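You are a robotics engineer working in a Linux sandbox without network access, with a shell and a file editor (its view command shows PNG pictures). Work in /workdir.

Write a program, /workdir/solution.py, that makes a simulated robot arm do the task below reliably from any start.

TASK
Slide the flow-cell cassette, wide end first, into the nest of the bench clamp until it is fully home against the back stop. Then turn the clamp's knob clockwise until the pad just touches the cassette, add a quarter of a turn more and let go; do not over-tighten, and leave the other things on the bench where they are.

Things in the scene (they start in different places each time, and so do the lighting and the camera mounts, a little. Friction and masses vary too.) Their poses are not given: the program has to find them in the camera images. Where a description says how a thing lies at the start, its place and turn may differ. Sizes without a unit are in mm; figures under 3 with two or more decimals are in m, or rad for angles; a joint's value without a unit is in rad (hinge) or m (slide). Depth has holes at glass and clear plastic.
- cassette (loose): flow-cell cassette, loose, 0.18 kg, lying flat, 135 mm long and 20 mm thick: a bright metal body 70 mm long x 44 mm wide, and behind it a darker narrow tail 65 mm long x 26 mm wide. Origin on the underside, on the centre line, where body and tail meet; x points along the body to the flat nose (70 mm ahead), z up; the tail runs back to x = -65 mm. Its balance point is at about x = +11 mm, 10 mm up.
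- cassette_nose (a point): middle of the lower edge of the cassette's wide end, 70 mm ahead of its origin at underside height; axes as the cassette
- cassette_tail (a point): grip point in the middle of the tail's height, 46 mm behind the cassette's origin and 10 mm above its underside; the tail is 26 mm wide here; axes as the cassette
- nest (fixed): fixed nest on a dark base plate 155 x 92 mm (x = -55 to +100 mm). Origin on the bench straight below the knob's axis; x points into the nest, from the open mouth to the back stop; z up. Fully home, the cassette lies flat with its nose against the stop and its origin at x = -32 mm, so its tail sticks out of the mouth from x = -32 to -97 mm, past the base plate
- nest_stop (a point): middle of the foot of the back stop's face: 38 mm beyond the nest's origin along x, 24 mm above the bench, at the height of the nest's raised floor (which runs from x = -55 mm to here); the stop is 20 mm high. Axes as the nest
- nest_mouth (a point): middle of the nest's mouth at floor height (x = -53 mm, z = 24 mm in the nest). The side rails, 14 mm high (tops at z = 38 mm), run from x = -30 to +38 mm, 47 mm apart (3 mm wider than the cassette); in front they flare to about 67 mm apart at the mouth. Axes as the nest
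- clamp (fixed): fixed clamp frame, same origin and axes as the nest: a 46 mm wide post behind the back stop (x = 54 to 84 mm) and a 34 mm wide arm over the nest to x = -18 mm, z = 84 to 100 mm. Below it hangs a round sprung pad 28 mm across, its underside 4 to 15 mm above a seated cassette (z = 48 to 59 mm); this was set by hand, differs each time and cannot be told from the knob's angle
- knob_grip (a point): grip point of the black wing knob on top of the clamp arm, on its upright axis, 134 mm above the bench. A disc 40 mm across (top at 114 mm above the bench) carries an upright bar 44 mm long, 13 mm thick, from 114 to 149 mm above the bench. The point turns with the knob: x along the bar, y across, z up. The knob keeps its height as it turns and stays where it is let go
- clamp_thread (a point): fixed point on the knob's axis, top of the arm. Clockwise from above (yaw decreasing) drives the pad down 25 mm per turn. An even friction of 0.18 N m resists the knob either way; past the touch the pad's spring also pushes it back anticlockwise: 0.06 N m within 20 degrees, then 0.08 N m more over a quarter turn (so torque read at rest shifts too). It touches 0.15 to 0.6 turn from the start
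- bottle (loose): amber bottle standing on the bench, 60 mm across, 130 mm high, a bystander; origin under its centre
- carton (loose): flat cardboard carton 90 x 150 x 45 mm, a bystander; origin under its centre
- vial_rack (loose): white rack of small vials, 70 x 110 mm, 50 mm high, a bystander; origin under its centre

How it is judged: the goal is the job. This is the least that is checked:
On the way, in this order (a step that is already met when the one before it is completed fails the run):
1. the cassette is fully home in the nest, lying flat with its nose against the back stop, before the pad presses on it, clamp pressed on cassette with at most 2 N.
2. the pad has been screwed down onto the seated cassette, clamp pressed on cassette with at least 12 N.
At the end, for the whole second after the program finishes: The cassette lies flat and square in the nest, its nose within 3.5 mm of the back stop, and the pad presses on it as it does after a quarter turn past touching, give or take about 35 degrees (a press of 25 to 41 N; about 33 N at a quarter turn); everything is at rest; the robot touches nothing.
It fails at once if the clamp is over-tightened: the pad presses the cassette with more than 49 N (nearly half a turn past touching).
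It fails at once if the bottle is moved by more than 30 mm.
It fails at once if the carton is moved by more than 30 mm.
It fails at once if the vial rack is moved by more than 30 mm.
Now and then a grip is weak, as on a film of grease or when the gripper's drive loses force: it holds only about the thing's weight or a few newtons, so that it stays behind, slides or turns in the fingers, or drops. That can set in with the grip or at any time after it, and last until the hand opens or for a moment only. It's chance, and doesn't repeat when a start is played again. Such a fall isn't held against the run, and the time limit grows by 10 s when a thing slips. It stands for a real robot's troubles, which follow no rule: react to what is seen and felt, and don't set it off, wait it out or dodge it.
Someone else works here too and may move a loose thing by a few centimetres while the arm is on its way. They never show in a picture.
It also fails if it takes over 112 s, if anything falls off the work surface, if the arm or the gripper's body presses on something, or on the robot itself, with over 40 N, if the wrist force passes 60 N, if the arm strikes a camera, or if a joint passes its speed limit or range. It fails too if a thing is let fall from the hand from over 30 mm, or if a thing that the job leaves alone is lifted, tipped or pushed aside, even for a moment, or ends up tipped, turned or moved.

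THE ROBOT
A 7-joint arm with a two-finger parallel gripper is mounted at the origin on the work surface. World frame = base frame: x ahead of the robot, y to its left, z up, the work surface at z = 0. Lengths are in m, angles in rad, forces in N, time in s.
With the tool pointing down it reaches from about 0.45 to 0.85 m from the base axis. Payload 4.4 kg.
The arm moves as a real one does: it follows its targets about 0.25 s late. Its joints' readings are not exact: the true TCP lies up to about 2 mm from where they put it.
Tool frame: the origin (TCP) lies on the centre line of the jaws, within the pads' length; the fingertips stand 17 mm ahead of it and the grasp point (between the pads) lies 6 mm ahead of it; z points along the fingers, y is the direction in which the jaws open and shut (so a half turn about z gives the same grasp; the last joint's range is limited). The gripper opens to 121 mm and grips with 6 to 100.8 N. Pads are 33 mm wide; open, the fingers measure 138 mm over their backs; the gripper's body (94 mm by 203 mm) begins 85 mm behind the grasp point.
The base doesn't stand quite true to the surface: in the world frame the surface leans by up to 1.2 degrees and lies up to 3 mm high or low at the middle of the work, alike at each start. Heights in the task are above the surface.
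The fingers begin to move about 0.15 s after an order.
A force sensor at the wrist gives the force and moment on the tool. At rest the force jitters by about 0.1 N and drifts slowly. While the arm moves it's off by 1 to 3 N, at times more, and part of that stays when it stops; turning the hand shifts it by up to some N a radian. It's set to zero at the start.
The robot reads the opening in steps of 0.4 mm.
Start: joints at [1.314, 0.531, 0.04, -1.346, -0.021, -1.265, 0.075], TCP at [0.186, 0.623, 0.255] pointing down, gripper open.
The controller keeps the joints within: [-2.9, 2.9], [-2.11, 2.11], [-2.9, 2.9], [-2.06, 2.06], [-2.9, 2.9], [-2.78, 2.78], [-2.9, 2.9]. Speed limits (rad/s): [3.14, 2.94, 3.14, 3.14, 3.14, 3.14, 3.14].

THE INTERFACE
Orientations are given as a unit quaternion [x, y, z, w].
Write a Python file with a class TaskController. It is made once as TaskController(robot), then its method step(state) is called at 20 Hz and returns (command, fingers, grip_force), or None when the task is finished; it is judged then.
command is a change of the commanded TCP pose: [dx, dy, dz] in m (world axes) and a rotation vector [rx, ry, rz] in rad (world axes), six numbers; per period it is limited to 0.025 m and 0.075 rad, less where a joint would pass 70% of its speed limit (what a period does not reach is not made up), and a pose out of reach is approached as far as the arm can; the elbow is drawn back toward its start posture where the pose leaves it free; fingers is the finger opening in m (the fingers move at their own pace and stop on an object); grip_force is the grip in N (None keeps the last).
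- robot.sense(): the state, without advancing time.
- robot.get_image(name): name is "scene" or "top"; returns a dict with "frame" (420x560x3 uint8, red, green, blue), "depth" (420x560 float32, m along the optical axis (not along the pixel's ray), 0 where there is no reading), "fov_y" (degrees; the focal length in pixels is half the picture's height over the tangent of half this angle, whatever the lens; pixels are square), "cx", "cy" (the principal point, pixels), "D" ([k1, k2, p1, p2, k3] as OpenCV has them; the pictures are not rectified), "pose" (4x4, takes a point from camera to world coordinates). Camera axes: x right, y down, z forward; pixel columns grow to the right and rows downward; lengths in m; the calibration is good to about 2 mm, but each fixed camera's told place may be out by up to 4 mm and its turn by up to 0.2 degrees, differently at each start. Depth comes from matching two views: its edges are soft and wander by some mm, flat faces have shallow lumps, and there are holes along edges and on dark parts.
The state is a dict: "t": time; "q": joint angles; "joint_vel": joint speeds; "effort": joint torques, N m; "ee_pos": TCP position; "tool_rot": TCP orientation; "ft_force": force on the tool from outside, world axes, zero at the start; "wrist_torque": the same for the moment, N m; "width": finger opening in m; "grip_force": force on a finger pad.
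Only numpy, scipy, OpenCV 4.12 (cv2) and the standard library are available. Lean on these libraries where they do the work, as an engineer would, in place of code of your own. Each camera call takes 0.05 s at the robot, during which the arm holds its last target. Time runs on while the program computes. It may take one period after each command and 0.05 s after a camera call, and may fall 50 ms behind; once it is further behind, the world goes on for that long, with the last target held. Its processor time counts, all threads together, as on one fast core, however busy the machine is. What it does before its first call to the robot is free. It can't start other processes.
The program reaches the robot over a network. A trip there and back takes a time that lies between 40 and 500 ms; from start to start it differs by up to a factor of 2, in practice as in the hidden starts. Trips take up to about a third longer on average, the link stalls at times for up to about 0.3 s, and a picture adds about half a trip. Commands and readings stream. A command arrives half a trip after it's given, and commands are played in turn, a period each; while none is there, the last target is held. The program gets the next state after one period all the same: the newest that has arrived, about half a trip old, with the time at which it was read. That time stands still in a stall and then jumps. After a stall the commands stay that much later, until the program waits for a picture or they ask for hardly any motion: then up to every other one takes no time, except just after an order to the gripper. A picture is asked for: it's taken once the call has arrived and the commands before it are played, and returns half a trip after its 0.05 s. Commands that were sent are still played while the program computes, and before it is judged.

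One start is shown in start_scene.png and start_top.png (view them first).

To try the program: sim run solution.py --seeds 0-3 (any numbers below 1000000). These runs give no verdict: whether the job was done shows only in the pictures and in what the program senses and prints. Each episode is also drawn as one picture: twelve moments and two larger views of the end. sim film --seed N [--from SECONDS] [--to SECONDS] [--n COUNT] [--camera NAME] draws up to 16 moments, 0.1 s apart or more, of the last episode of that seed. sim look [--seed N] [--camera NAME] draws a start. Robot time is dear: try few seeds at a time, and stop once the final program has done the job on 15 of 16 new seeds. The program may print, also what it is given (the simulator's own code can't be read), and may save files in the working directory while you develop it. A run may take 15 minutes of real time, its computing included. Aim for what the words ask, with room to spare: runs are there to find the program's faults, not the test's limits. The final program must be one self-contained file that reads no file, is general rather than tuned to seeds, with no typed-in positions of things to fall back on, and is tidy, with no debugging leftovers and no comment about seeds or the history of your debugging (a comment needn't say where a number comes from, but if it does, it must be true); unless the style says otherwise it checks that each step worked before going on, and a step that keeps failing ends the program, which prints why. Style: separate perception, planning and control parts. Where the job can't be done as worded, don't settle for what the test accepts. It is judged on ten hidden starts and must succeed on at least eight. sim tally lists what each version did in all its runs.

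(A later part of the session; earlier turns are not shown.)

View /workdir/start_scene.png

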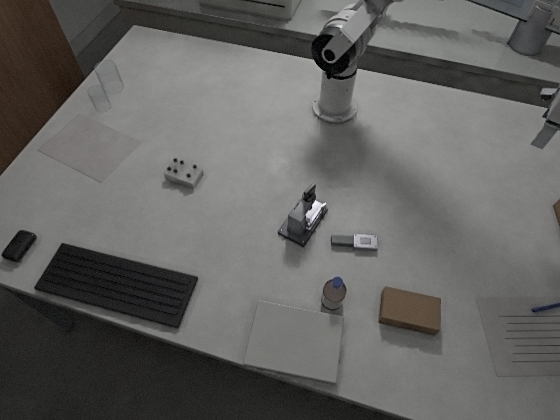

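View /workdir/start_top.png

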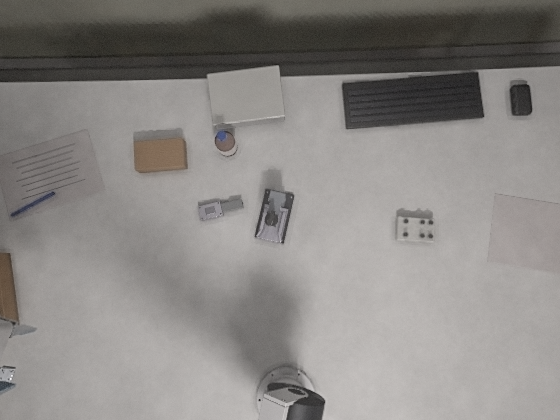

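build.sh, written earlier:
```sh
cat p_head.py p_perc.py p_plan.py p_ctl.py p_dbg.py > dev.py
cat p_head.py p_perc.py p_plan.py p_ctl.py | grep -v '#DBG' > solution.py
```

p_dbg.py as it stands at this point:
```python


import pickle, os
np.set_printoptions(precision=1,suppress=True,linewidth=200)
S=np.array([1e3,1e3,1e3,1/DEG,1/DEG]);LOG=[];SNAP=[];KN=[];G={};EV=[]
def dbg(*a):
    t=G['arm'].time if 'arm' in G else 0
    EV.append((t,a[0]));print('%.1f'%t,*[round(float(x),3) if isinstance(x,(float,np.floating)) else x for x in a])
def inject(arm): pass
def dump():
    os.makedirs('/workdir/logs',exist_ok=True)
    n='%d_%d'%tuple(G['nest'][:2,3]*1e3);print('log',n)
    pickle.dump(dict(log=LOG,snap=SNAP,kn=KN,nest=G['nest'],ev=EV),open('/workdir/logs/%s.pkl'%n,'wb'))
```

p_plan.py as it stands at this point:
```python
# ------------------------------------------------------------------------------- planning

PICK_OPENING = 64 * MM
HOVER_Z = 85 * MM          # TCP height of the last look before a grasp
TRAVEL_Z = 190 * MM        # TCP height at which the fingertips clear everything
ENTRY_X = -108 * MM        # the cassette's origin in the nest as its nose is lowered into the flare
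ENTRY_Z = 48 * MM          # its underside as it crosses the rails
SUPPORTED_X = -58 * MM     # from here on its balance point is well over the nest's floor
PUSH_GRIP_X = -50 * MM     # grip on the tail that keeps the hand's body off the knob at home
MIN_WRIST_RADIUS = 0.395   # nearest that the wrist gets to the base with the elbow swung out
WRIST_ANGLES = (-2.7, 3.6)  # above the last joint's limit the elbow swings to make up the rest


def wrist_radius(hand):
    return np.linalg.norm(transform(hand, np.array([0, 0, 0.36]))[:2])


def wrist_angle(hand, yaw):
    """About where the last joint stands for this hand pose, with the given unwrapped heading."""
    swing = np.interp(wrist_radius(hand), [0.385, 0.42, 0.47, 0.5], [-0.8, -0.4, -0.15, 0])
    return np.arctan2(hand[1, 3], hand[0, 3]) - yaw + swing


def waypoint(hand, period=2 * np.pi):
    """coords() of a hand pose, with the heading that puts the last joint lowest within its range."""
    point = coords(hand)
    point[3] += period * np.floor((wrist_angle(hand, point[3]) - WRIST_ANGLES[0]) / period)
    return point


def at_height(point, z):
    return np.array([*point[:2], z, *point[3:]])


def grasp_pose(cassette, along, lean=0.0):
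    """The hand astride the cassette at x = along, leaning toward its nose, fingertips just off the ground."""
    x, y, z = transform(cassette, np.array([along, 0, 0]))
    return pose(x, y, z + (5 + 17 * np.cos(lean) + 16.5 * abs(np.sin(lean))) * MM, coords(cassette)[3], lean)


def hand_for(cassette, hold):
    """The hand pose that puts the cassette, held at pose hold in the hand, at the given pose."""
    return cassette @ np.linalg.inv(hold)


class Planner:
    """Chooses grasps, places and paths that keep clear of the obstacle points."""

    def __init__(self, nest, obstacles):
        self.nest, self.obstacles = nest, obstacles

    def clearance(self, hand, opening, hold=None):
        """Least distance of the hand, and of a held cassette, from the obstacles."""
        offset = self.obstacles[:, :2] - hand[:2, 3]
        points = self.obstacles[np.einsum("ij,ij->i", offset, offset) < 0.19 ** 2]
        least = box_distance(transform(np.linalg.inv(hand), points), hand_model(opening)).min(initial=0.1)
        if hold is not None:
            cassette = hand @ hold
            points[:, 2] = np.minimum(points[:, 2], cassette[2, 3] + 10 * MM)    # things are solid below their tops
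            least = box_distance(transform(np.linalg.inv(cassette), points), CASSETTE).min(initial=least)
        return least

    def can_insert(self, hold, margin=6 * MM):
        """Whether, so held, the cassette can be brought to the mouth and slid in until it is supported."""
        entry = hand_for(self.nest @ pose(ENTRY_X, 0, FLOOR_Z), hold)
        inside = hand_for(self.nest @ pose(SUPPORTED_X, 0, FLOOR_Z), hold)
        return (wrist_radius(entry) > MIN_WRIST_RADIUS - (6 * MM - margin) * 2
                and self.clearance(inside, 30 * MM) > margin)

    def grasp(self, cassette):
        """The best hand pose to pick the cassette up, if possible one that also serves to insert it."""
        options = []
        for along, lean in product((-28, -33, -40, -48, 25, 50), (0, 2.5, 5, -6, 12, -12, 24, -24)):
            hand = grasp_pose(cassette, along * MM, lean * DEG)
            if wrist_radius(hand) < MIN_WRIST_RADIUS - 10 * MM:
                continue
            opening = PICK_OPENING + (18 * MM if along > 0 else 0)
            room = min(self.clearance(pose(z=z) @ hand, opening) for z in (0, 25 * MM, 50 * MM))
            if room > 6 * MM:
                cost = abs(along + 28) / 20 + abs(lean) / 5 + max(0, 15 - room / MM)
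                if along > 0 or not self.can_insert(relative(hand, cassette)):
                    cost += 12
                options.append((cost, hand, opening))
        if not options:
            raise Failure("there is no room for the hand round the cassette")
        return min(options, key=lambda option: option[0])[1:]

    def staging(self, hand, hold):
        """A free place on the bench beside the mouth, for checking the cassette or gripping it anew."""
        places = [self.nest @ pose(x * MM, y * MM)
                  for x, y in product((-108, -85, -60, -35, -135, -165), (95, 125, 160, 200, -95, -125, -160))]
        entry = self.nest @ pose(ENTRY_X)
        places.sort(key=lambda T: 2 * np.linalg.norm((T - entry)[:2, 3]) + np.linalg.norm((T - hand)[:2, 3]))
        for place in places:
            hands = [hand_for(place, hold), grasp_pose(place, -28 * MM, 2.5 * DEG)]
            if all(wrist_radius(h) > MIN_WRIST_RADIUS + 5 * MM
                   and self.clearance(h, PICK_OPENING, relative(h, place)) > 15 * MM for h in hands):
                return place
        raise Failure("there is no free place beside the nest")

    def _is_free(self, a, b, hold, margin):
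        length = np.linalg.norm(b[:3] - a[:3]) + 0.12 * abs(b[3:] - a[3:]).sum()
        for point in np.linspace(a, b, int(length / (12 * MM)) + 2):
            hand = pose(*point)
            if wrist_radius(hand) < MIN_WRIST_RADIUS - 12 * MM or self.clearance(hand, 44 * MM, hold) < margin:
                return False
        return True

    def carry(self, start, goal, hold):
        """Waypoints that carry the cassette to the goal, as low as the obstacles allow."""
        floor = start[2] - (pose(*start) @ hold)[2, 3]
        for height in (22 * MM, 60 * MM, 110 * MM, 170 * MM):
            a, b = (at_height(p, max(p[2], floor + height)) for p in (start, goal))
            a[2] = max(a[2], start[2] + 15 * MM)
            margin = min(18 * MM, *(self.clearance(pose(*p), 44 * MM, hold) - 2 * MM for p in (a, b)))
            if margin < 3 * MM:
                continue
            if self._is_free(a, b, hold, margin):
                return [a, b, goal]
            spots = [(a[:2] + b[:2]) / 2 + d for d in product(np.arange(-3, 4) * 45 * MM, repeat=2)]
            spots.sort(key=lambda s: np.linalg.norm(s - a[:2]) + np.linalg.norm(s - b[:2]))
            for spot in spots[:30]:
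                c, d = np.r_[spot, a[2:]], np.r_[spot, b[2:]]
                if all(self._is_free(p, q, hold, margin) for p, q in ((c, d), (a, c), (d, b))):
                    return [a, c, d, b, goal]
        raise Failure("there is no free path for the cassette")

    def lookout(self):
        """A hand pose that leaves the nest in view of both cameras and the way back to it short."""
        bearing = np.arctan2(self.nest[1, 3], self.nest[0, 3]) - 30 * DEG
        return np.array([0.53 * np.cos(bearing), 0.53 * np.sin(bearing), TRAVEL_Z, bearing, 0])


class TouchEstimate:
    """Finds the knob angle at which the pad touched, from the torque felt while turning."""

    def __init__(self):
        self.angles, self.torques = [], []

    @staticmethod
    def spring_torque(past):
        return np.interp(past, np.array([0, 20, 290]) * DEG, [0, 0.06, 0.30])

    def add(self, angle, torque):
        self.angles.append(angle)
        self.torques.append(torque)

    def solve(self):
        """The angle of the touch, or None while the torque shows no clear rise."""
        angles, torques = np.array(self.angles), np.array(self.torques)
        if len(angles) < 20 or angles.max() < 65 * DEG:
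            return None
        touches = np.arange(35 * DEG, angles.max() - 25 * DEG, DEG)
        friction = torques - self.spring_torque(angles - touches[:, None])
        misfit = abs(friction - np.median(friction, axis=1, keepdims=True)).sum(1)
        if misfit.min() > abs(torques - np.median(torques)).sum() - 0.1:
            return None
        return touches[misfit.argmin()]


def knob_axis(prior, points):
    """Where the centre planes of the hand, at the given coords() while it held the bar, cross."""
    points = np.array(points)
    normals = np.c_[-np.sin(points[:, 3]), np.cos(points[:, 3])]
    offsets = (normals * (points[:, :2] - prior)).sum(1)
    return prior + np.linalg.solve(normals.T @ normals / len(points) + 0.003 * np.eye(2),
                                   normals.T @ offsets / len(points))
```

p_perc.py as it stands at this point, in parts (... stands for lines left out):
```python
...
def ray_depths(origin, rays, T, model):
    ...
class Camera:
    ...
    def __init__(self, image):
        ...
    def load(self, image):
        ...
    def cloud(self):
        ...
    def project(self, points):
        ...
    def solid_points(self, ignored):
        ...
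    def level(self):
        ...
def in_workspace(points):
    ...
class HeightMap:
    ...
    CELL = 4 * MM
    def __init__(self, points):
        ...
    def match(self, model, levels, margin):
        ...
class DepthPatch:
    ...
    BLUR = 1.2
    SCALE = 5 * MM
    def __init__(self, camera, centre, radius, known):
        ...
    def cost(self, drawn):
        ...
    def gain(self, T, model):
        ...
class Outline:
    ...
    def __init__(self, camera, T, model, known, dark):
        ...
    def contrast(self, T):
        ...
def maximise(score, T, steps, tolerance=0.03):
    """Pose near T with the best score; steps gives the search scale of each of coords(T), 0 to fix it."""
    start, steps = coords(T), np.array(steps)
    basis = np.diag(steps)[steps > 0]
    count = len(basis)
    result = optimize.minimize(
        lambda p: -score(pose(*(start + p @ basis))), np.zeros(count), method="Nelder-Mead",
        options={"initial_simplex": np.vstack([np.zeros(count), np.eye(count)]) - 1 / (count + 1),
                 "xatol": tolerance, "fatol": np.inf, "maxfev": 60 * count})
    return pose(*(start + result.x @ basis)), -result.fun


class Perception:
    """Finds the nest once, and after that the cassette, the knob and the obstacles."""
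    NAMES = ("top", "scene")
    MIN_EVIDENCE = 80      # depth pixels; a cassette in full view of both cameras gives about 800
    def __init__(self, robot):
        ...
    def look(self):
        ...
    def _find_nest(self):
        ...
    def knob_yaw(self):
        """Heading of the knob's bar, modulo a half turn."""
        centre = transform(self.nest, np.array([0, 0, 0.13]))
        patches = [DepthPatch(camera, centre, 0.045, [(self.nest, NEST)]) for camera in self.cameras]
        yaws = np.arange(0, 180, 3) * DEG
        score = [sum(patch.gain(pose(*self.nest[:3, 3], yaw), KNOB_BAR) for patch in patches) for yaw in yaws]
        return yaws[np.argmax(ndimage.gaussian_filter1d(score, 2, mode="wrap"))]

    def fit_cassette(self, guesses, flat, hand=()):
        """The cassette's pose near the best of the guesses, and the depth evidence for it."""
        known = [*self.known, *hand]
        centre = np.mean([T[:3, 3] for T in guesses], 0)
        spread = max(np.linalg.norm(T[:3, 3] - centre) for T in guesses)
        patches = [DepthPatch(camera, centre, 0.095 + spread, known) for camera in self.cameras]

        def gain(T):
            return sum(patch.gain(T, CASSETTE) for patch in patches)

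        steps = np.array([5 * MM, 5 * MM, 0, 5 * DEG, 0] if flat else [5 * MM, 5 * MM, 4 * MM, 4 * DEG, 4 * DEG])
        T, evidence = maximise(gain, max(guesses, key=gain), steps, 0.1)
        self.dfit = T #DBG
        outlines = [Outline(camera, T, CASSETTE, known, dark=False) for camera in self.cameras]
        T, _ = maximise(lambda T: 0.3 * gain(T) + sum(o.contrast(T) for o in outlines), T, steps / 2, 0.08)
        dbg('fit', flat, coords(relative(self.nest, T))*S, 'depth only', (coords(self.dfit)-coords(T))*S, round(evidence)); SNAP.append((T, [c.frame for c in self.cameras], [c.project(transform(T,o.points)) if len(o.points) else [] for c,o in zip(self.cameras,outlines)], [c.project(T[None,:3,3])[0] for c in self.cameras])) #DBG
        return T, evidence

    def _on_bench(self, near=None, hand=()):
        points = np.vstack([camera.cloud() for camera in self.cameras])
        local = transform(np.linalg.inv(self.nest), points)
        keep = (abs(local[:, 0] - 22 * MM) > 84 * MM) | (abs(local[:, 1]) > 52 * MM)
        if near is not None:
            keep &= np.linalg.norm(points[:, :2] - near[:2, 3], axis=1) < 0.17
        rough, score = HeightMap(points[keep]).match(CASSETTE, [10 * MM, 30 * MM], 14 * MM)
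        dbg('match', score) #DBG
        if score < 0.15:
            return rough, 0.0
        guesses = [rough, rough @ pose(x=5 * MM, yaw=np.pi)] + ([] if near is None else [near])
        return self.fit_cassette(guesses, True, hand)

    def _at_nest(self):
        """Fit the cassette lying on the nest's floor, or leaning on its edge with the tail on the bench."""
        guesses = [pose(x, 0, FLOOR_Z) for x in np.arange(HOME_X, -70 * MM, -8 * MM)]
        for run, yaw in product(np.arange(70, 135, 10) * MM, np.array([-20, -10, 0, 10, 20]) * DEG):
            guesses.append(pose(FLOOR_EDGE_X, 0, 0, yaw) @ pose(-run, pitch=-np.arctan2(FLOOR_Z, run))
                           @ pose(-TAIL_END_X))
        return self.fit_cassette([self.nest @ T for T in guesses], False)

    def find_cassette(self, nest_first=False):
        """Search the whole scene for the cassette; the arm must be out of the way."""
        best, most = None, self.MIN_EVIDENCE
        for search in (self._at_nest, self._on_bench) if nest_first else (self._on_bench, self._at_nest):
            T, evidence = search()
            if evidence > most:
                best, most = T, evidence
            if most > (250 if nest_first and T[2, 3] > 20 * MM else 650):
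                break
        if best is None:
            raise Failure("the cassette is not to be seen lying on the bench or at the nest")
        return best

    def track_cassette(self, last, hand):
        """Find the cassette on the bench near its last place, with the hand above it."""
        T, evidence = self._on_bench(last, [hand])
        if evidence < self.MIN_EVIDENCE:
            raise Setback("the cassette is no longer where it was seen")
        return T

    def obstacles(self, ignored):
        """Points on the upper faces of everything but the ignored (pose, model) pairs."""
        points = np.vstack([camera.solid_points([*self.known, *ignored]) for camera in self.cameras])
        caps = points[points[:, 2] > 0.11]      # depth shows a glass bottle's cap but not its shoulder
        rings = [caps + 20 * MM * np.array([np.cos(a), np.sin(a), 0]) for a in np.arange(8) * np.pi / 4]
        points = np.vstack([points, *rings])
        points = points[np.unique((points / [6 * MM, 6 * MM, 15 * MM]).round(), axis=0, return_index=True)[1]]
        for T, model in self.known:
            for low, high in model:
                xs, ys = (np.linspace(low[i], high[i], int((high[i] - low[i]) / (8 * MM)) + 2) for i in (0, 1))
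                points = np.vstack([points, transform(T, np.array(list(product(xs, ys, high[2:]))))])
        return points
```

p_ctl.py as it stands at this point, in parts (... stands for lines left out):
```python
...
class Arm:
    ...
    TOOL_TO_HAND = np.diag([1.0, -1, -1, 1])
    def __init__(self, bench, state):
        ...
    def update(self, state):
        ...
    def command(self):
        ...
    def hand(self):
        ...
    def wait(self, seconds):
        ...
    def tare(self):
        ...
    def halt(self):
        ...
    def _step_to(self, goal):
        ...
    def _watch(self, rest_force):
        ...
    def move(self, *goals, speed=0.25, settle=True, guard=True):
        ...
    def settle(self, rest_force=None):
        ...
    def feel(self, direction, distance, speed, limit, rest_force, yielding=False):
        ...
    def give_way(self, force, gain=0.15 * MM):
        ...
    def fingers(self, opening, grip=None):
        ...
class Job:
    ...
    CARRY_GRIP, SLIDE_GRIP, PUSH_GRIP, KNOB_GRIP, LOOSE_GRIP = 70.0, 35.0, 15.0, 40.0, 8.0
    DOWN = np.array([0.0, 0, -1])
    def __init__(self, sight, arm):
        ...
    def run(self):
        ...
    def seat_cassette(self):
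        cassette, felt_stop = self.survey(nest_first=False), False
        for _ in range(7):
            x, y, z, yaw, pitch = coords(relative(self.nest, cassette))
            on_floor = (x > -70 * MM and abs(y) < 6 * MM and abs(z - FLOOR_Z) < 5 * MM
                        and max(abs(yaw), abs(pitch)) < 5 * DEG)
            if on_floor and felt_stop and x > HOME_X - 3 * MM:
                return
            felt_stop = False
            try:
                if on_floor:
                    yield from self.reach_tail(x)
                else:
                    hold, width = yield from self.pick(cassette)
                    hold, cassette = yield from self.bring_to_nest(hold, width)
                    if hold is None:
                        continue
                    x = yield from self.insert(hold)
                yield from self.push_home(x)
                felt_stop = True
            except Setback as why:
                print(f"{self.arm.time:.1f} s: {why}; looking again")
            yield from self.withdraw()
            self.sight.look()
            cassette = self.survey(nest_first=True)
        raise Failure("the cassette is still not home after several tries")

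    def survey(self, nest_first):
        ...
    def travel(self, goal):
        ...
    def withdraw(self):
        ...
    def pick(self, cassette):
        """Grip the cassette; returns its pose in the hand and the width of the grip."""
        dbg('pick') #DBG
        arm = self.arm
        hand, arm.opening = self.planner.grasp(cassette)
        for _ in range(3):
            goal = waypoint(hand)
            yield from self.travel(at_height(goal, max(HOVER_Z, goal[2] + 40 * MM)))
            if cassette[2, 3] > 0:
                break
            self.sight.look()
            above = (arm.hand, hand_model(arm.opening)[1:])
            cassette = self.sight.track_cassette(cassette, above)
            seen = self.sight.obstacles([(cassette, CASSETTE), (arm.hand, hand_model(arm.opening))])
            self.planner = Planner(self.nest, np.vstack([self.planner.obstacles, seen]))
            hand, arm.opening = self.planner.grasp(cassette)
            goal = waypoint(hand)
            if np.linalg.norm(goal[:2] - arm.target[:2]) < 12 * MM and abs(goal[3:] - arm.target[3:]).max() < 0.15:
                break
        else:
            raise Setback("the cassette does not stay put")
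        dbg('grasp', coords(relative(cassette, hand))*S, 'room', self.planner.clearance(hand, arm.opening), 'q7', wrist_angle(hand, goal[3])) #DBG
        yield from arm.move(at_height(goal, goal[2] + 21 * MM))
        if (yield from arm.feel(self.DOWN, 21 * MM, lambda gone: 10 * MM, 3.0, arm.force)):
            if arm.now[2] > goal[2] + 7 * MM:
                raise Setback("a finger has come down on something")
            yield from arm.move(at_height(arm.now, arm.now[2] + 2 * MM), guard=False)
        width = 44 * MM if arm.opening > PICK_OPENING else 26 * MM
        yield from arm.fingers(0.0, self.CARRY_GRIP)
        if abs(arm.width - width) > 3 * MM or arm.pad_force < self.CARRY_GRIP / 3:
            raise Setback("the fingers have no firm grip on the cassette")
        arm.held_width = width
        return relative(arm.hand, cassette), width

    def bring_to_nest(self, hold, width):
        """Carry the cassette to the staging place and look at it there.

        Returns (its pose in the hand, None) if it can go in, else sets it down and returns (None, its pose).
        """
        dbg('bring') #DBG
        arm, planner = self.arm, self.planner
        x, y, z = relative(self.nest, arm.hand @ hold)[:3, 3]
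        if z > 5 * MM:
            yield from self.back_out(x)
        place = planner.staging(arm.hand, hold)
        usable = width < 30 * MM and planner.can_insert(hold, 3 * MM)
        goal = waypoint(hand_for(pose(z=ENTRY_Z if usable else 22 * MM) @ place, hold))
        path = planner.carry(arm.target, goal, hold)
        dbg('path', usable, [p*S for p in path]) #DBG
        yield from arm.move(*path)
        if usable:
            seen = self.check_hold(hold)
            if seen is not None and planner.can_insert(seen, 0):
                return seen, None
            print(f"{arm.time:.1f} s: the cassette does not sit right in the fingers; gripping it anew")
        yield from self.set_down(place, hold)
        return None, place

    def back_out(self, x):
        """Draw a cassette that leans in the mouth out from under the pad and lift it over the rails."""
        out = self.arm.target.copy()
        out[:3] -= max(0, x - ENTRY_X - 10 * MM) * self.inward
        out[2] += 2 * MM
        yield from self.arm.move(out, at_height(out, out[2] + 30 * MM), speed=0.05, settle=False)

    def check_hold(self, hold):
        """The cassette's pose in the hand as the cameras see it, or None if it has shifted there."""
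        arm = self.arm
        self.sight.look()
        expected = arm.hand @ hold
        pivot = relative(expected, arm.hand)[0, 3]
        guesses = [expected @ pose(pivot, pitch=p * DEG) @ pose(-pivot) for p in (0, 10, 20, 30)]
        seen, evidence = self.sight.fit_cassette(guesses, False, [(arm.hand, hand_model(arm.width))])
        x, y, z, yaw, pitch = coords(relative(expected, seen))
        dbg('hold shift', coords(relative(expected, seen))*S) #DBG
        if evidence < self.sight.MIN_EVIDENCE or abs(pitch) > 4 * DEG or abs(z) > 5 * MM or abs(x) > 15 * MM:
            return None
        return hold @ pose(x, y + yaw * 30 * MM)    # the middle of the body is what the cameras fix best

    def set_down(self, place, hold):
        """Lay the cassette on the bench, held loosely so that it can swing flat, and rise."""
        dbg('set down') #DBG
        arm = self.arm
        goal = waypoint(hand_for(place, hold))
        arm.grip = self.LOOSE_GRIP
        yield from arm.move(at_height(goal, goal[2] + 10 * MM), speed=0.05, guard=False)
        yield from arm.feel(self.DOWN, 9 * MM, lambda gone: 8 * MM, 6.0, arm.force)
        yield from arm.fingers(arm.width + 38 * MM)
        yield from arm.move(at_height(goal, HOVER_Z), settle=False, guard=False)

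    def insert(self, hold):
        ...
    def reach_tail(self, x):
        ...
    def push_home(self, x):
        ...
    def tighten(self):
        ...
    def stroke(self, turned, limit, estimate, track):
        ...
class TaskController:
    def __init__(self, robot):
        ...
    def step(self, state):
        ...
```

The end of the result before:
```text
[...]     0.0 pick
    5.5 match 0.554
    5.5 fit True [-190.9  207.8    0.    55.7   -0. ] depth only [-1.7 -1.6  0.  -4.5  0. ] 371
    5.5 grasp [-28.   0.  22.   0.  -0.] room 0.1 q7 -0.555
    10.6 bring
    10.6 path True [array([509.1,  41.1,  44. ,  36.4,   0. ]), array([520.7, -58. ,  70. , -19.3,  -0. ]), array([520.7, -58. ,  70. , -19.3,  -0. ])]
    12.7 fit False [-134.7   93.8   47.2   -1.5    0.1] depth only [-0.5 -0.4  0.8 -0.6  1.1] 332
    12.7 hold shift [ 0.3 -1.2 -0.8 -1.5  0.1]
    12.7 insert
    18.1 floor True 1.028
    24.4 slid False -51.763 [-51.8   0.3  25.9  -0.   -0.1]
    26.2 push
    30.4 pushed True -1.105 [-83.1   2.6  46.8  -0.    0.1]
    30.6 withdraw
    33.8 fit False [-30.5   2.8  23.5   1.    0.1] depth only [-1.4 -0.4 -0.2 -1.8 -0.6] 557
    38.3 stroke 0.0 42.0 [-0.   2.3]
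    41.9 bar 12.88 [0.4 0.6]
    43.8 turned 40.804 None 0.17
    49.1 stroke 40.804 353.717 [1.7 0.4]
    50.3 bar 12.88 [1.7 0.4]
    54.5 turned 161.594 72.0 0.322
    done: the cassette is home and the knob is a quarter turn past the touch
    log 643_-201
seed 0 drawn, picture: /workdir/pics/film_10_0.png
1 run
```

```bash
cd /workdir; cat > pl.py <<'E'
import pickle,sys,numpy as np,cv2
def plot(ser,x,title,W=1500,H=190,ev=(),dots=False):
    im=np.full((H,W,3),255,'u1');lo=min(np.min(s) for s in ser);hi=max(np.max(s) for s in ser)+1e-9
    X=lambda x_:((np.array(x_)-min(x))/(max(x)-min(x))*(W-60)+50).astype(int);Y=lambda y:(H-10-(np.array(y)-lo)/(hi-lo)*(H-25)).astype(int)
    for v in np.linspace(lo,hi,5): cv2.line(im,(50,int(Y(v))),(W,int(Y(v))),(225,)*3);cv2.putText(im,'%.2f'%v,(0,int(Y(v))),0,.38,(0,0,0))
    for v in np.linspace(min(x),max(x),11): cv2.putText(im,'%.0f'%v,(int(X(v))-8,H-1),0,.35,(0,0,0))
    for t,n in ev: cv2.line(im,(int(X(t)),0),(int(X(t)),H),(200,)*3);cv2.putText(im,n[:6],(int(X(t)),22),0,.35,(90,)*3)
    for s,c in zip(ser,[(0,0,220),(0,150,0),(220,0,0),(0,0,0)]): cv2.polylines(im,[np.c_[X(x),Y(s)].astype('i4')],False,c)
    cv2.putText(im,title,(60,10),0,.45,(0,0,0));return im
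def snaps(d):
    out=[]
    for T,fr,pts,cs in d['snap']:
        col=[]
        for f,p,c in zip(fr,pts,cs):
            u,v=c.astype(int);h=36;k=4
            im=cv2.convertScaleAbs(cv2.resize(f[v-h:v+h,u-h:u+h,::-1],None,fx=k,fy=k,interpolation=2),alpha=1.3)
            for q in p: cv2.circle(im,tuple(((q-[u-h,v-h]+.5)*k).astype(int).tolist()),0,(0,0,255),-1)
            col.append(im)
        out.append(np.vstack(col))
    return np.hstack(out)
if __name__=='__main__':
    d=pickle.load(open('logs/%s.pkl'%sys.argv[1],'rb'));L=d['log']
    if len(sys.argv)>2: L=[l for l in L if float(sys.argv[2])<l['t']<float(sys.argv[3])]
    g=lambda k:np.array([l[k] for l in L]);t=g('t');R=d['nest'][:3,:3];ev=d['ev']
    ims=[plot((g('ft_force')@R).T,t,'F',ev=ev),plot((g('wrist_torque')@R).T.clip(-.6,.6),t,'T',ev=ev),plot([g('width')*1e3,g('grip_force')],t,'w,g',ev=ev),plot(g('q').T[[2,3,6]],t,'q3 q4 q7',ev=ev)]
    if d['kn']:
        k=np.array(d['kn']);ims+=[np.hstack([plot([k[:,1]],k[:,0],'knob',750),plot(k[:,2:].T,k[:,0],'F',750)])]
    s=snaps(d);s=cv2.resize(s,(1500,int(s.shape[0]*1500/s.shape[1]))) if s.shape[1]>1500 else np.pad(s,((0,0),(0,1500-s.shape[1]),(0,0)))
    cv2.imwrite('a.png',np.vstack(ims+[s]))
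E
python3 pl.py 643_-201
```

View /workdir/a.png

View /workdir/pics/film_10_0.png

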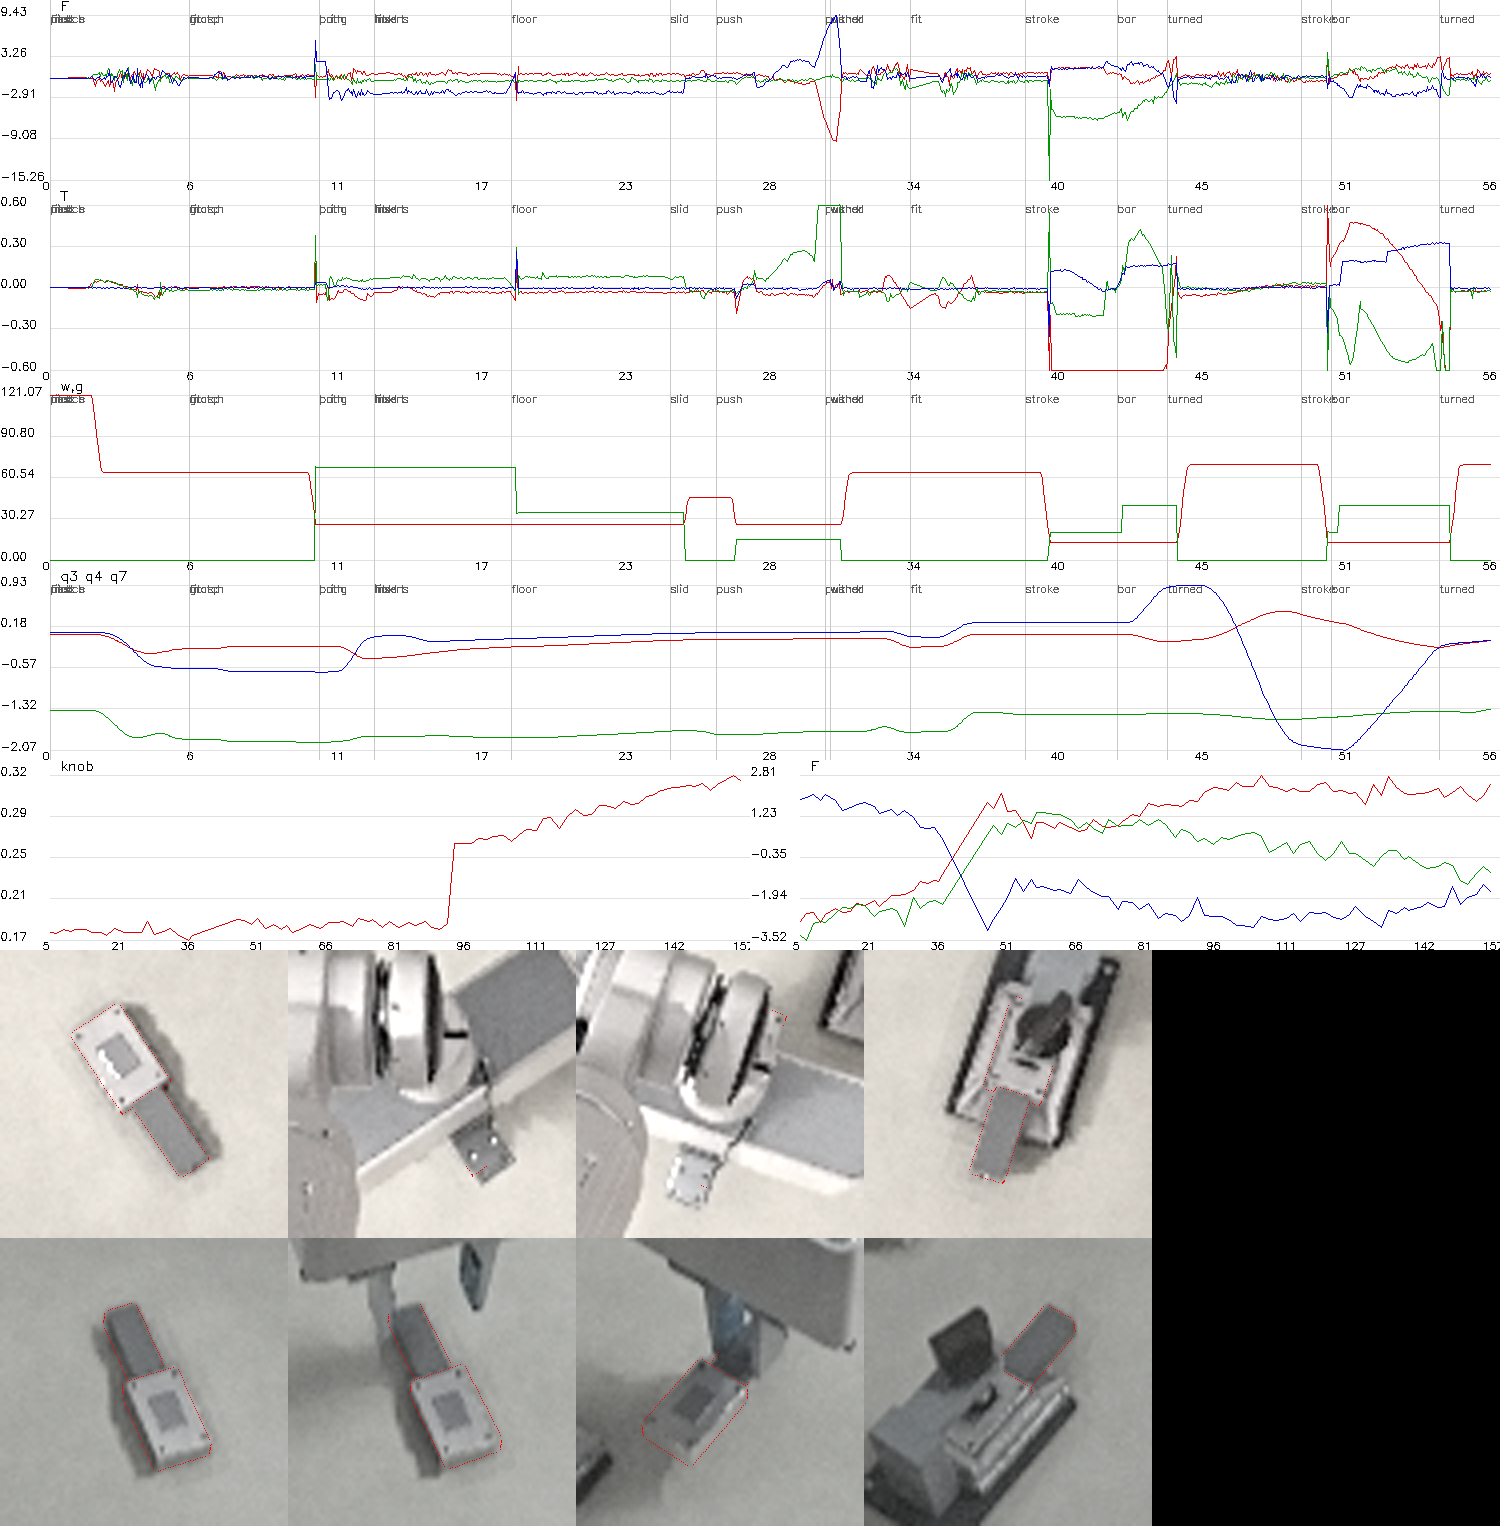

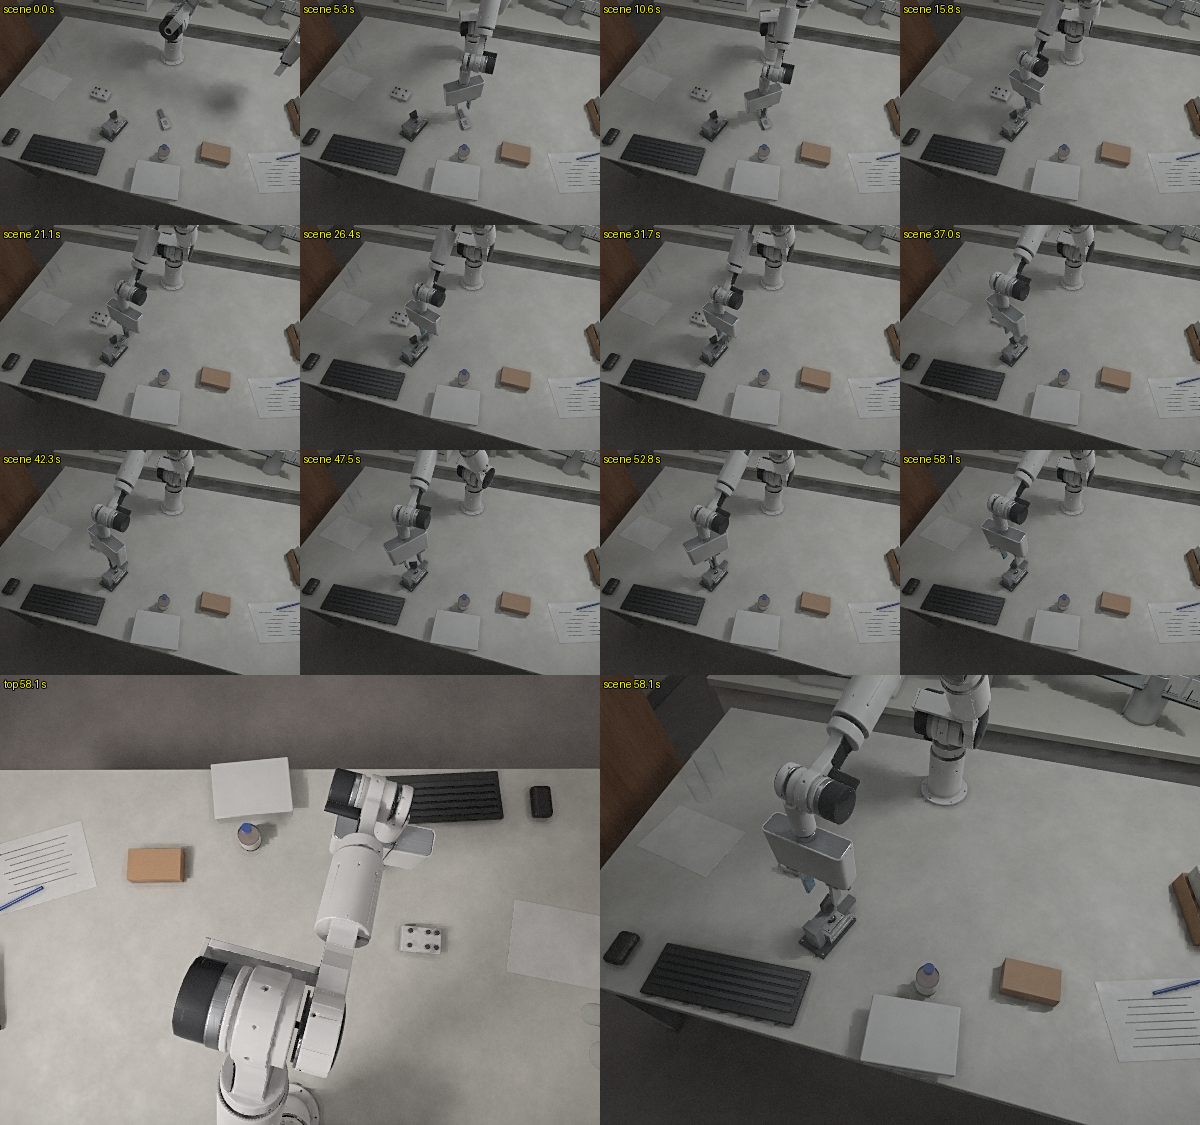

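```bash
cd /workdir; python3 - <<'E'
s=open('p_plan.py').read()
a=s.index("class TouchEstimate");b=s.index("def knob_axis")
s=s[:a]+'''class TouchEstimate:
    """Finds the knob angle at which the pad touched, from the torque felt while turning.

    The torque is an even friction, plus from the touch on a quick rise and then the spring's steady slope.
    """
    SLOPE = 0.08 / (90 * DEG)
    MIN_RISE = 0.03

    def __init__(self):
        self.angles, self.torques = [], []

    def add(self, angle, torque):
        self.angles.append(angle)
        self.torques.append(torque)

    def solve(self):
        """The angle of the touch, or None while the torque shows no clear rise."""
        angles, torques = np.array(self.angles), np.array(self.torques)
        if len(angles) < 20 or angles.max() < 65 * DEG:
            return None
        touches = np.arange(35 * DEG, angles.max() - 20 * DEG, DEG)
        past = np.maximum(angles - touches[:, None], 0)
        rest = torques - self.SLOPE * past
        rest -= rest.mean(1, keepdims=True)
        best, least = None, 0.6 * len(torques) * torques.var()
        for span in (2 * DEG, 8 * DEG, 20 * DEG):
            shape = np.minimum(past / span, 1)
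            shape -= shape.mean(1, keepdims=True)
            rise = np.maximum((shape * rest).sum(1) / ((shape ** 2).sum(1) + 1e-9), self.MIN_RISE)
            misfit = ((rest - rise[:, None] * shape) ** 2).sum(1)
            if misfit.min() < least:
                best, least = touches[misfit.argmin()], misfit.min()
        return best


'''+s[b:]
open('p_plan.py','w').write(s)

s=open('p_perc.py').read()
s=s.replace("def fit_cassette(self, guesses, flat, hand=()):","def fit_cassette(self, guesses, steps, hand=()):")
s=s.replace('''        steps = np.array([5 * MM, 5 * MM, 0, 5 * DEG, 0] if flat else [5 * MM, 5 * MM, 4 * MM, 4 * DEG, 4 * DEG])
''','').replace("dbg('fit', flat,","dbg('fit',")
s=s.replace("guesses, True, hand)","guesses, self.FLAT, hand)").replace("guesses], False)","guesses], self.FREE)")
s=s.replace('''    MIN_EVIDENCE''','''    FREE = np.array([5 * MM, 5 * MM, 4 * MM, 4 * DEG, 4 * DEG])    # search steps for the cassette's pose
    FLAT, SHIFT = FREE * [1, 1, 0, 1, 0], FREE * [1, 1, 1, 0, 0]
    MIN_EVIDENCE''',1)
s=s.replace('''where it was seen")
        return T
''','''where it was seen")
        change = coords(relative(last, T))
        unmoved = np.linalg.norm(change[:2]) < 5 * MM and abs(change[3]) < 5 * DEG
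        dbg('MOVED' if not unmoved else 'same', change*S) #DBG
        return last if unmoved else T      # the earlier, unobstructed view is the better one

    def held_cassette(self, hand, opening, hold):
        """The cassette's pose in the hand, or None if it is not about at the pose hold."""
        expected, occluder = hand @ hold, [(hand, hand_model(opening))]
        pivot = relative(expected, hand)[0, 3]
        guesses = [expected @ pose(pivot, pitch=p * DEG) @ pose(-pivot) for p in (0, 10, 20, 30)]
        seen, evidence = self.fit_cassette(guesses, self.FREE, occluder)
        x, y, z, _, pitch = coords(relative(expected, seen))
        dbg('hold shift', coords(relative(expected, seen))*S) #DBG
        if evidence < self.MIN_EVIDENCE or abs(pitch) > 4 * DEG or abs(z) > 5 * MM or abs(x) > 15 * MM:
            return None
        seen, _ = self.fit_cassette([expected @ pose(x, y, z)], self.SHIFT, occluder)
        dbg('hold shift2', coords(relative(expected, seen))*S) #DBG
        return hold @ pose(*relative(expected, seen)[:2, 3])
''')
open('p_perc.py','w').write(s)
s=open('p_ctl.py').read()
a=s.index("    def check_hold");b=s.index("    def set_down")
s=s[:a]+s[b:]
s=s.replace("            seen = self.check_hold(hold)\n","            self.sight.look()\n            seen = self.sight.held_cassette(arm.hand, arm.width, hold)\n")
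open('p_ctl.py','w').write(s)
E
sh build.sh; python3 - <<'E'
import pickle,numpy as np
np.set_printoptions(precision=2,suppress=True,linewidth=200)
d=pickle.load(open('/workdir/logs/643_-201.pkl','rb'));R=d['nest'][:3,:3]
for l in d['log']:
    if 39.3<l['t']<42.2 or 29.5<l['t']<31.2: print('%.2f'%l['t'],(l['now'][:3]-d['nest'][:3,3])@R*1e3,(l['c']-l['now'])[:3]@R*1e3,l['ft_force']@R,l['width'])
E
sim run dev.py --seeds 2; sim run dev.py --seeds 6
```

```text
29.52 [-85.18   2.6   46.75] [ 2.41 -0.34 -0.6 ] [-0.91 -0.21  2.5 ] 0.02576
29.57 [-84.97   2.6   46.75] [ 2.41 -0.34 -0.58] [-0.92 -0.42  2.6 ] 0.02576
29.62 [-84.77   2.6   46.75] [ 2.41 -0.34 -0.57] [-0.9  -0.23  2.43] 0.02576
29.67 [-84.6    2.6   46.76] [ 2.44 -0.34 -0.56] [-0.77 -0.36  2.4 ] 0.02576
29.73 [-84.37   2.6   46.76] [ 2.41 -0.35 -0.55] [-0.75 -0.3   2.41] 0.02576
29.77 [-84.16   2.61  46.76] [ 2.4  -0.35 -0.55] [-0.84 -0.21  2.43] 0.02576
29.82 [-83.99   2.62  46.77] [ 2.43 -0.36 -0.54] [-0.79 -0.08  2.31] 0.02576
29.85 [-83.85   2.61  46.77] [ 2.49 -0.36 -0.53] [-0.56 -0.11  2.01] 0.02576
29.91 [-83.62   2.61  46.78] [ 2.46 -0.36 -0.53] [-0.54 -0.21  1.8 ] 0.02576
29.97 [-83.38   2.62  46.78] [ 2.42 -0.36 -0.52] [-0.47 -0.15  1.75] 0.02576
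30.01 [-83.22   2.61  46.79] [ 2.45 -0.36 -0.52] [-0.41 -0.32  1.58] 0.02576
30.07 [-83.17   2.61  46.78] [ 2.61 -0.35 -0.51] [-1.3  -0.28  2.57] 0.02576
30.12 [-83.16   2.61  46.78] [ 2.8  -0.35 -0.49] [-1.85 -0.27  2.83] 0.02576
30.15 [-83.15   2.6   46.78] [ 2.99 -0.34 -0.48] [-2.42 -0.29  3.22] 0.02576
30.15 [-83.15   2.6   46.78] [ 3.19 -0.34 -0.46] [-2.42 -0.29  3.22] 0.02576
30.15 [-83.15   2.6   46.78] [ 3.39 -0.34 -0.44] [-2.42 -0.29  3.22] 0.02576
30.15 [-83.15   2.6   46.78] [ 3.59 -0.34 -0.43] [-2.42 -0.29  3.22] 0.02576
30.36 [-83.11   2.58  46.77] [ 3.74 -0.32 -0.4 ] [-5.69  0.05  5.79] 0.02576
30.43 [-83.1    2.57  46.77] [-0.01  0.01  0.  ] [-6.34  0.27  6.35] 0.02576
30.46 [-83.09   2.57  46.77] [-0.01  0.01  0.  ] [-6.67  0.2   6.85] 0.02576
30.52 [-83.08   2.56  46.77] [-0.03  0.02  0.01] [-7.37  0.28  7.45] 0.02576
30.57 [-83.07   2.56  46.76] [-0.03  0.02  0.01] [-7.85  0.24  7.9 ] 0.02576
30.62 [-83.07   2.56  46.76] [-0.04  0.02  0.01] [-8.42  0.32  8.35] 0.02576
30.68 [-83.03   2.52  46.76] [-0.07  0.06  0.01] [-8.66  0.09  8.19] 0.02576
30.70 [-83.03   2.51  46.75] [-0.08  0.07  0.02] [-9.27  0.53  8.85] 0.02576
30.76 [-82.94   2.4   46.74] [-0.16  0.18  0.03] [-9.4   0.28  8.58] 0.02576
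30.82 [-82.94   2.38  46.74] [-0.17  0.2   0.03] [-9.33  0.09  9.38] 0.02576
30.87 [-82.94   2.39  46.74] [-0.17  0.19  0.03] [-9.5   0.14  9.43] 0.02576
30.93 [-82.95   2.38  46.75] [-0.15  0.2   0.02] [-6.37  0.09  6.8 ] 0.02576
30.98 [-82.96   2.38  46.76] [-0.14  0.2   0.01] [-5.56 -0.05  5.19] 0.02576
31.02 [-82.96   2.38  46.77] [-0.14  0.2   0.  ] [-4.57 -0.24  3.87] 0.02576
31.07 [-82.79   2.39  46.79] [-0.32  0.19 -0.02] [-0.36 -0.52  0.14] 0.026496
31.12 [-81.64   2.57  46.94] [-1.47  0.01 -0.17] [ 0.77 -0.41  0.1 ] 0.032752
31.18 [-81.56   2.67  47.08] [-1.55 -0.09 -0.3 ] [ 0.67 -0.14  0.16] 0.039744
39.34 [  0.09   0.63 140.76] [-0.09  1.63 -0.76] [ 1.3  -4.7   1.31] 0.01288
39.40 [  0.09   0.63 140.76] [-0.09  1.63 -0.76] [ 1.32 -5.13  1.36] 0.01288
39.45 [  0.09   0.64 140.76] [-0.08  1.59 -0.76] [ 1.37 -5.59  1.38] 0.01288
39.50 [  0.08   0.65 140.75] [-0.07  1.55 -0.75] [ 1.44 -5.78  1.49] 0.01288
39.55 [  0.08   0.65 140.75] [-0.06  1.52 -0.74] [ 1.54 -5.83  1.34] 0.01288
39.58 [  0.09   0.65 140.76] [-0.05  1.49 -0.75] [ 1.62 -5.7   1.29] 0.01288
39.65 [  0.08   0.64 140.75] [-0.04  1.46 -0.74] [ 1.44 -5.82  1.37] 0.01288
39.69 [  0.08   0.65 140.75] [-0.03  1.42 -0.74] [ 1.56 -5.83  1.34] 0.01288
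39.75 [  0.09   0.65 140.76] [-0.03  1.39 -0.74] [ 1.54 -5.74  1.36] 0.01288
39.80 [  0.08   0.65 140.75] [-0.02  1.36 -0.74] [ 1.44 -5.74  1.34] 0.01288
39.85 [  0.08   0.64 140.76] [-0.01  1.33 -0.74] [ 1.56 -5.83  1.44] 0.01288
39.90 [  0.09   0.64 140.76] [-0.    1.3  -0.73] [ 1.6  -5.76  1.34] 0.01288
39.95 [  0.09   0.65 140.76] [ 0.01  1.26 -0.73] [ 1.54 -5.79  1.46] 0.01288
39.99 [  0.09   0.65 140.76] [ 0.02  1.23 -0.73] [ 1.64 -5.81  1.38] 0.01288
40.06 [  0.09   0.65 140.76] [ 0.03  1.2  -0.73] [ 1.45 -5.74  1.39] 0.01288
40.10 [  0.08   0.64 140.75] [ 0.04  1.17 -0.73] [ 1.42 -5.8   1.45] 0.01288
40.15 [  0.08   0.65 140.75] [ 0.05  1.13 -0.72] [ 1.42 -5.73  1.33] 0.01288
40.20 [  0.08   0.65 140.75] [ 0.06  1.1  -0.72] [ 1.51 -5.73  1.45] 0.01288
40.25 [  0.08   0.65 140.76] [ 0.07  1.07 -0.72] [ 1.57 -6.06  1.4 ] 0.01288
40.29 [  0.08   0.65 140.75] [ 0.07  1.04 -0.71] [ 1.44 -5.91  1.4 ] 0.01288
40.35 [  0.08   0.65 140.76] [ 0.08  1.   -0.72] [ 1.64 -6.07  1.39] 0.01288
40.39 [  0.08   0.65 140.75] [ 0.09  0.96 -0.71] [ 1.5  -5.98  1.46] 0.01288
40.44 [  0.08   0.65 140.75] [ 0.1   0.93 -0.7 ] [ 1.56 -6.09  1.45] 0.01288
40.49 [  0.08   0.65 140.75] [ 0.11  0.9  -0.7 ] [ 1.58 -5.95  1.37] 0.01288
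40.52 [  0.08   0.65 140.75] [ 0.12  0.86 -0.7 ] [ 1.55 -5.93  1.46] 0.01288
40.59 [  0.08   0.65 140.75] [ 0.12  0.84 -0.7 ] [ 1.52 -5.96  1.42] 0.01288
40.65 [  0.08   0.65 140.75] [ 0.13  0.8  -0.7 ] [ 1.51 -5.98  1.55] 0.01288
40.70 [  0.08   0.65 140.76] [ 0.14  0.76 -0.7 ] [ 1.59 -5.99  1.49] 0.01288
40.73 [  0.09   0.65 140.76] [ 0.15  0.73 -0.7 ] [ 1.53 -6.    1.56] 0.01288
40.79 [  0.08   0.65 140.75] [ 0.17  0.69 -0.68] [ 1.51 -5.87  1.58] 0.01288
40.83 [  0.08   0.65 140.75] [ 0.17  0.66 -0.68] [ 1.5  -5.94  1.43] 0.01288
40.90 [  0.08   0.65 140.75] [ 0.18  0.63 -0.68] [ 1.67 -6.15  1.59] 0.01288
40.95 [  0.08   0.66 140.75] [ 0.19  0.59 -0.68] [ 1.47 -6.21  1.49] 0.01288
41.00 [  0.08   0.65 140.75] [ 0.2   0.56 -0.67] [ 1.49 -6.1   1.44] 0.01288
41.05 [  0.08   0.65 140.75] [ 0.21  0.52 -0.67] [ 1.62 -6.14  1.54] 0.01288
41.09 [  0.08   0.65 140.75] [ 0.22  0.49 -0.67] [ 1.56 -6.34  1.63] 0.01288
41.15 [  0.08   0.65 140.75] [ 0.23  0.45 -0.66] [ 1.46 -6.08  1.69] 0.01288
41.20 [  0.08   0.66 140.75] [ 0.24  0.41 -0.66] [ 1.54 -6.05  1.51] 0.01288
41.25 [  0.08   0.65 140.75] [ 0.25  0.38 -0.66] [ 1.51 -6.06  1.48] 0.01288
41.29 [  0.08   0.66 140.75] [ 0.25  0.34 -0.65] [ 1.52 -6.11  1.59] 0.01288
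41.34 [  0.08   0.66 140.75] [ 0.26  0.31 -0.65] [ 1.5  -6.05  1.54] 0.01288
41.41 [  0.09   0.65 140.75] [ 0.26  0.29 -0.64] [ 0.94 -5.81  2.24] 0.01288
41.45 [  0.09   0.64 140.75] [ 0.26  0.25 -0.63] [ 0.71 -5.81  2.53] 0.01288
41.50 [  0.1    0.64 140.75] [ 0.26  0.23 -0.63] [ 0.52 -5.69  2.42] 0.01288
41.55 [  0.09   0.63 140.75] [ 0.27  0.2  -0.61] [ 0.75 -5.55  2.21] 0.01288
41.61 [  0.1    0.63 140.75] [ 0.27  0.17 -0.61] [ 0.78 -5.45  2.08] 0.01288
41.65 [  0.09   0.64 140.75] [ 0.27  0.14 -0.6 ] [ 0.73 -5.46  1.91] 0.01288
41.70 [  0.09   0.63 140.75] [ 0.28  0.12 -0.59] [ 0.8  -5.31  1.87] 0.01288
41.75 [  0.09   0.63 140.75] [ 0.28  0.09 -0.59] [ 0.72 -5.19  1.74] 0.01288
41.79 [  0.09   0.63 140.75] [ 0.28  0.06 -0.58] [ 0.72 -5.35  1.73] 0.01288
41.84 [  0.1    0.62 140.75] [ 0.28  0.04 -0.58] [ 0.64 -5.25  1.79] 0.01288
41.89 [  0.1    0.61 140.75] [ 0.28  0.02 -0.58] [ 0.55 -5.15  1.67] 0.01288
41.95 [  0.11   0.61 140.76] [ 0.28 -0.   -0.57] [ 0.67 -5.09  1.39] 0.01288
42.00 [  0.11   0.59 140.76] [ 0.27 -0.02 -0.57] [ 0.57 -4.74  1.45] 0.01288
42.04 [  0.12   0.58 140.76] [ 0.27 -0.03 -0.57] [ 0.52 -4.61  1.2 ] 0.01288
42.08 [  0.1    0.57 140.76] [ 0.29 -0.04 -0.57] [-0.2  -5.91  1.53] 0.01288
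42.14 [  0.1    0.56 140.76] [ 0.28 -0.07 -0.57] [ 0.23 -5.14  1.15] 0.01288
seed 2: ran (65.77 s, 1.27 s of it while the program computed)
  peaks (forces smoothed over 0.04 s; joint_speed as a share of its limit): {'wrist_N': 19.36, 'joint_speed': 0.42}; upsets: ['cassette was moved 19 mm at 3.8 s']
  printed:
    0.0 nest score 0.467
    0.0 nest [ 651.5 -173.2    0.   -16.2    0. ] [ 8.5 -2.6  0.  -0.2  0. ]
    0.0 match 0.843
    0.0 fit [-120.   375.4    0.   154.5   -0. ] depth only [-0.7  1.9  0.   3.6  0. ] 824
    0.0 pick
    5.5 match 0.405
    5.5 fit [-102.   371.3    0.   155.    -0. ] depth only [-1.1  0.1  0.   0.5  0. ] 279
    5.5 MOVED [-18.   -4.    0.    0.5  -0. ]
    7.3 match 0.298
    7.3 fit [-102.   371.8    0.   153.7   -0. ] depth only [-0.4 -1.5  0.   2.1  0. ] 182
    7.3 same [ 0.3 -0.5  0.  -1.3 -0. ]
    7.3 grasp [-28.   0.  22.   0.  -0.] room 0.016 q7 -2.145
    12.9 bring
    12.9 path True [array([678.3, 193.4,  44. , 138.8,   0. ]), array([567.8,  74.7,  44. , 138.8,   0. ]), array([567.8,  74.7,  70. , -16.2,  -0. ]), array([547.4, -44. ,  70. , -16.2,  -0. ]), array([547.4, -44. ,  70. , -16.2,  -0. ])]
    19.2 fit [-110.4   96.6   46.5    1.3   -1. ] depth only [-1.6 -0.5  0.6 -0.2  0.7] 318
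    19.2 hold shift [-2.4  1.6 -1.5  1.3 -1. ]
    19.2 fit [-111.    96.6   46.5   -0.    -0. ] depth only [-1.6 -0.3  0.5  0.   0. ] 315
    19.2 hold shift2 [-3.   1.6 -1.5 -0.  -0. ]
    19.2 insert
    25.0 floor True 0.992
    31.1 slid False -53.85 [-53.8   0.3  25.8  -0.   -0.1]
    33.1 push
    36.8 pushed True -2.504 [-84.5  -0.9  46.7  -0.    0. ]
    37.0 withdraw
    40.2 fit [-30.6  -1.4  23.8  -0.2  -1.6] depth only [ 0.6 -0.1 -0.7  1.1 -0.3] 528
    45.0 stroke 0.0 42.0 [ 0.  -1.3]
    47.8 bar 12.88 [-0.  -1.3]
    49.8 turned 40.808 None 0.182
    55.0 stroke 40.808 351.32 [ 0.4 -1. ]
    56.2 bar 12.88 [ 0.4 -1. ]
    62.0 turned 210.809 122.0 0.346
    done: the cassette is home and the knob is a quarter turn past the touch
    log 651_-173
seed 2 drawn, picture: /workdir/pics/film_11_2.png
1 run
seed 6: ran (63.74 s, 1.07 s of it while the program computed)
  peaks (forces smoothed over 0.04 s; joint_speed as a share of its limit): {'wrist_N': 13.66, 'joint_speed': 0.57}
  printed:
    0.0 nest score 0.42
    0.0 nest [ 621.3 -136.1    0.    -4.8    0. ] [-5.8 -1.6  0.  -0.1  0. ]
    0.0 match 0.846
    0.0 fit [-199.4  366.     0.  -177.6   -0. ] depth only [-0.5 -0.7  0.  -1.3  0. ] 805
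    0.0 pick
    4.9 match 0.689
    4.9 fit [-198.   366.3    0.  -176.2   -0. ] depth only [ 0.3  0.2  0.  -0.2  0. ] 365
    4.9 same [-1.4 -0.2  0.   1.4 -0. ]
    4.9 grasp [-28.  -0.  22.  -0.  -0.] room 0.1 q7 -2.629
    10.1 bring
    10.1 path True [array([481.4, 244.1,  44. , 177.5,   0. ]), array([493.8, -30. ,  70. ,  -4.8,  -0. ]), array([493.8, -30. ,  70. ,  -4.8,  -0. ])]
    14.8 fit [-110.6   93.    49.3   -1.2    1.4] depth only [ 0.3  0.2  0.1 -0.2  0.4] 332
    14.8 hold shift [-2.6 -2.   1.3 -1.2  1.4]
    14.8 fit [-110.    92.6   48.3   -0.    -0. ] depth only [-1.2 -0.   0.1  0.   0. ] 332
    14.8 hold shift2 [-2.  -2.4  0.3 -0.  -0. ]
    14.8 insert
    21.0 floor True -0.91
    27.1 slid False -53.824 [-53.8   0.2  24.   -0.   -0.1]
    28.8 push
    32.8 pushed True -1.597 [-83.6   2.9  46.7  -0.    0. ]
    33.0 withdraw
    36.1 fit [-30.7   3.   23.4   1.3   0.6] depth only [-1.6 -1.2  0.  -2.2 -0.1] 449
    40.7 stroke 0.0 42.0 [-0.   2.7]
    44.3 bar 12.88 [-0.7  1.3]
    46.2 turned 40.994 None 0.184
    51.5 stroke 40.994 348.613 [0.7 0.9]
    52.8 bar 12.88 [0.7 0.9]
    60.0 turned 260.719 172.0 0.341
    done: the cassette is home and the knob is a quarter turn past the touch
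    log 621_-136
seed 6 drawn, picture: /workdir/pics/film_12_6.png
1 run
```

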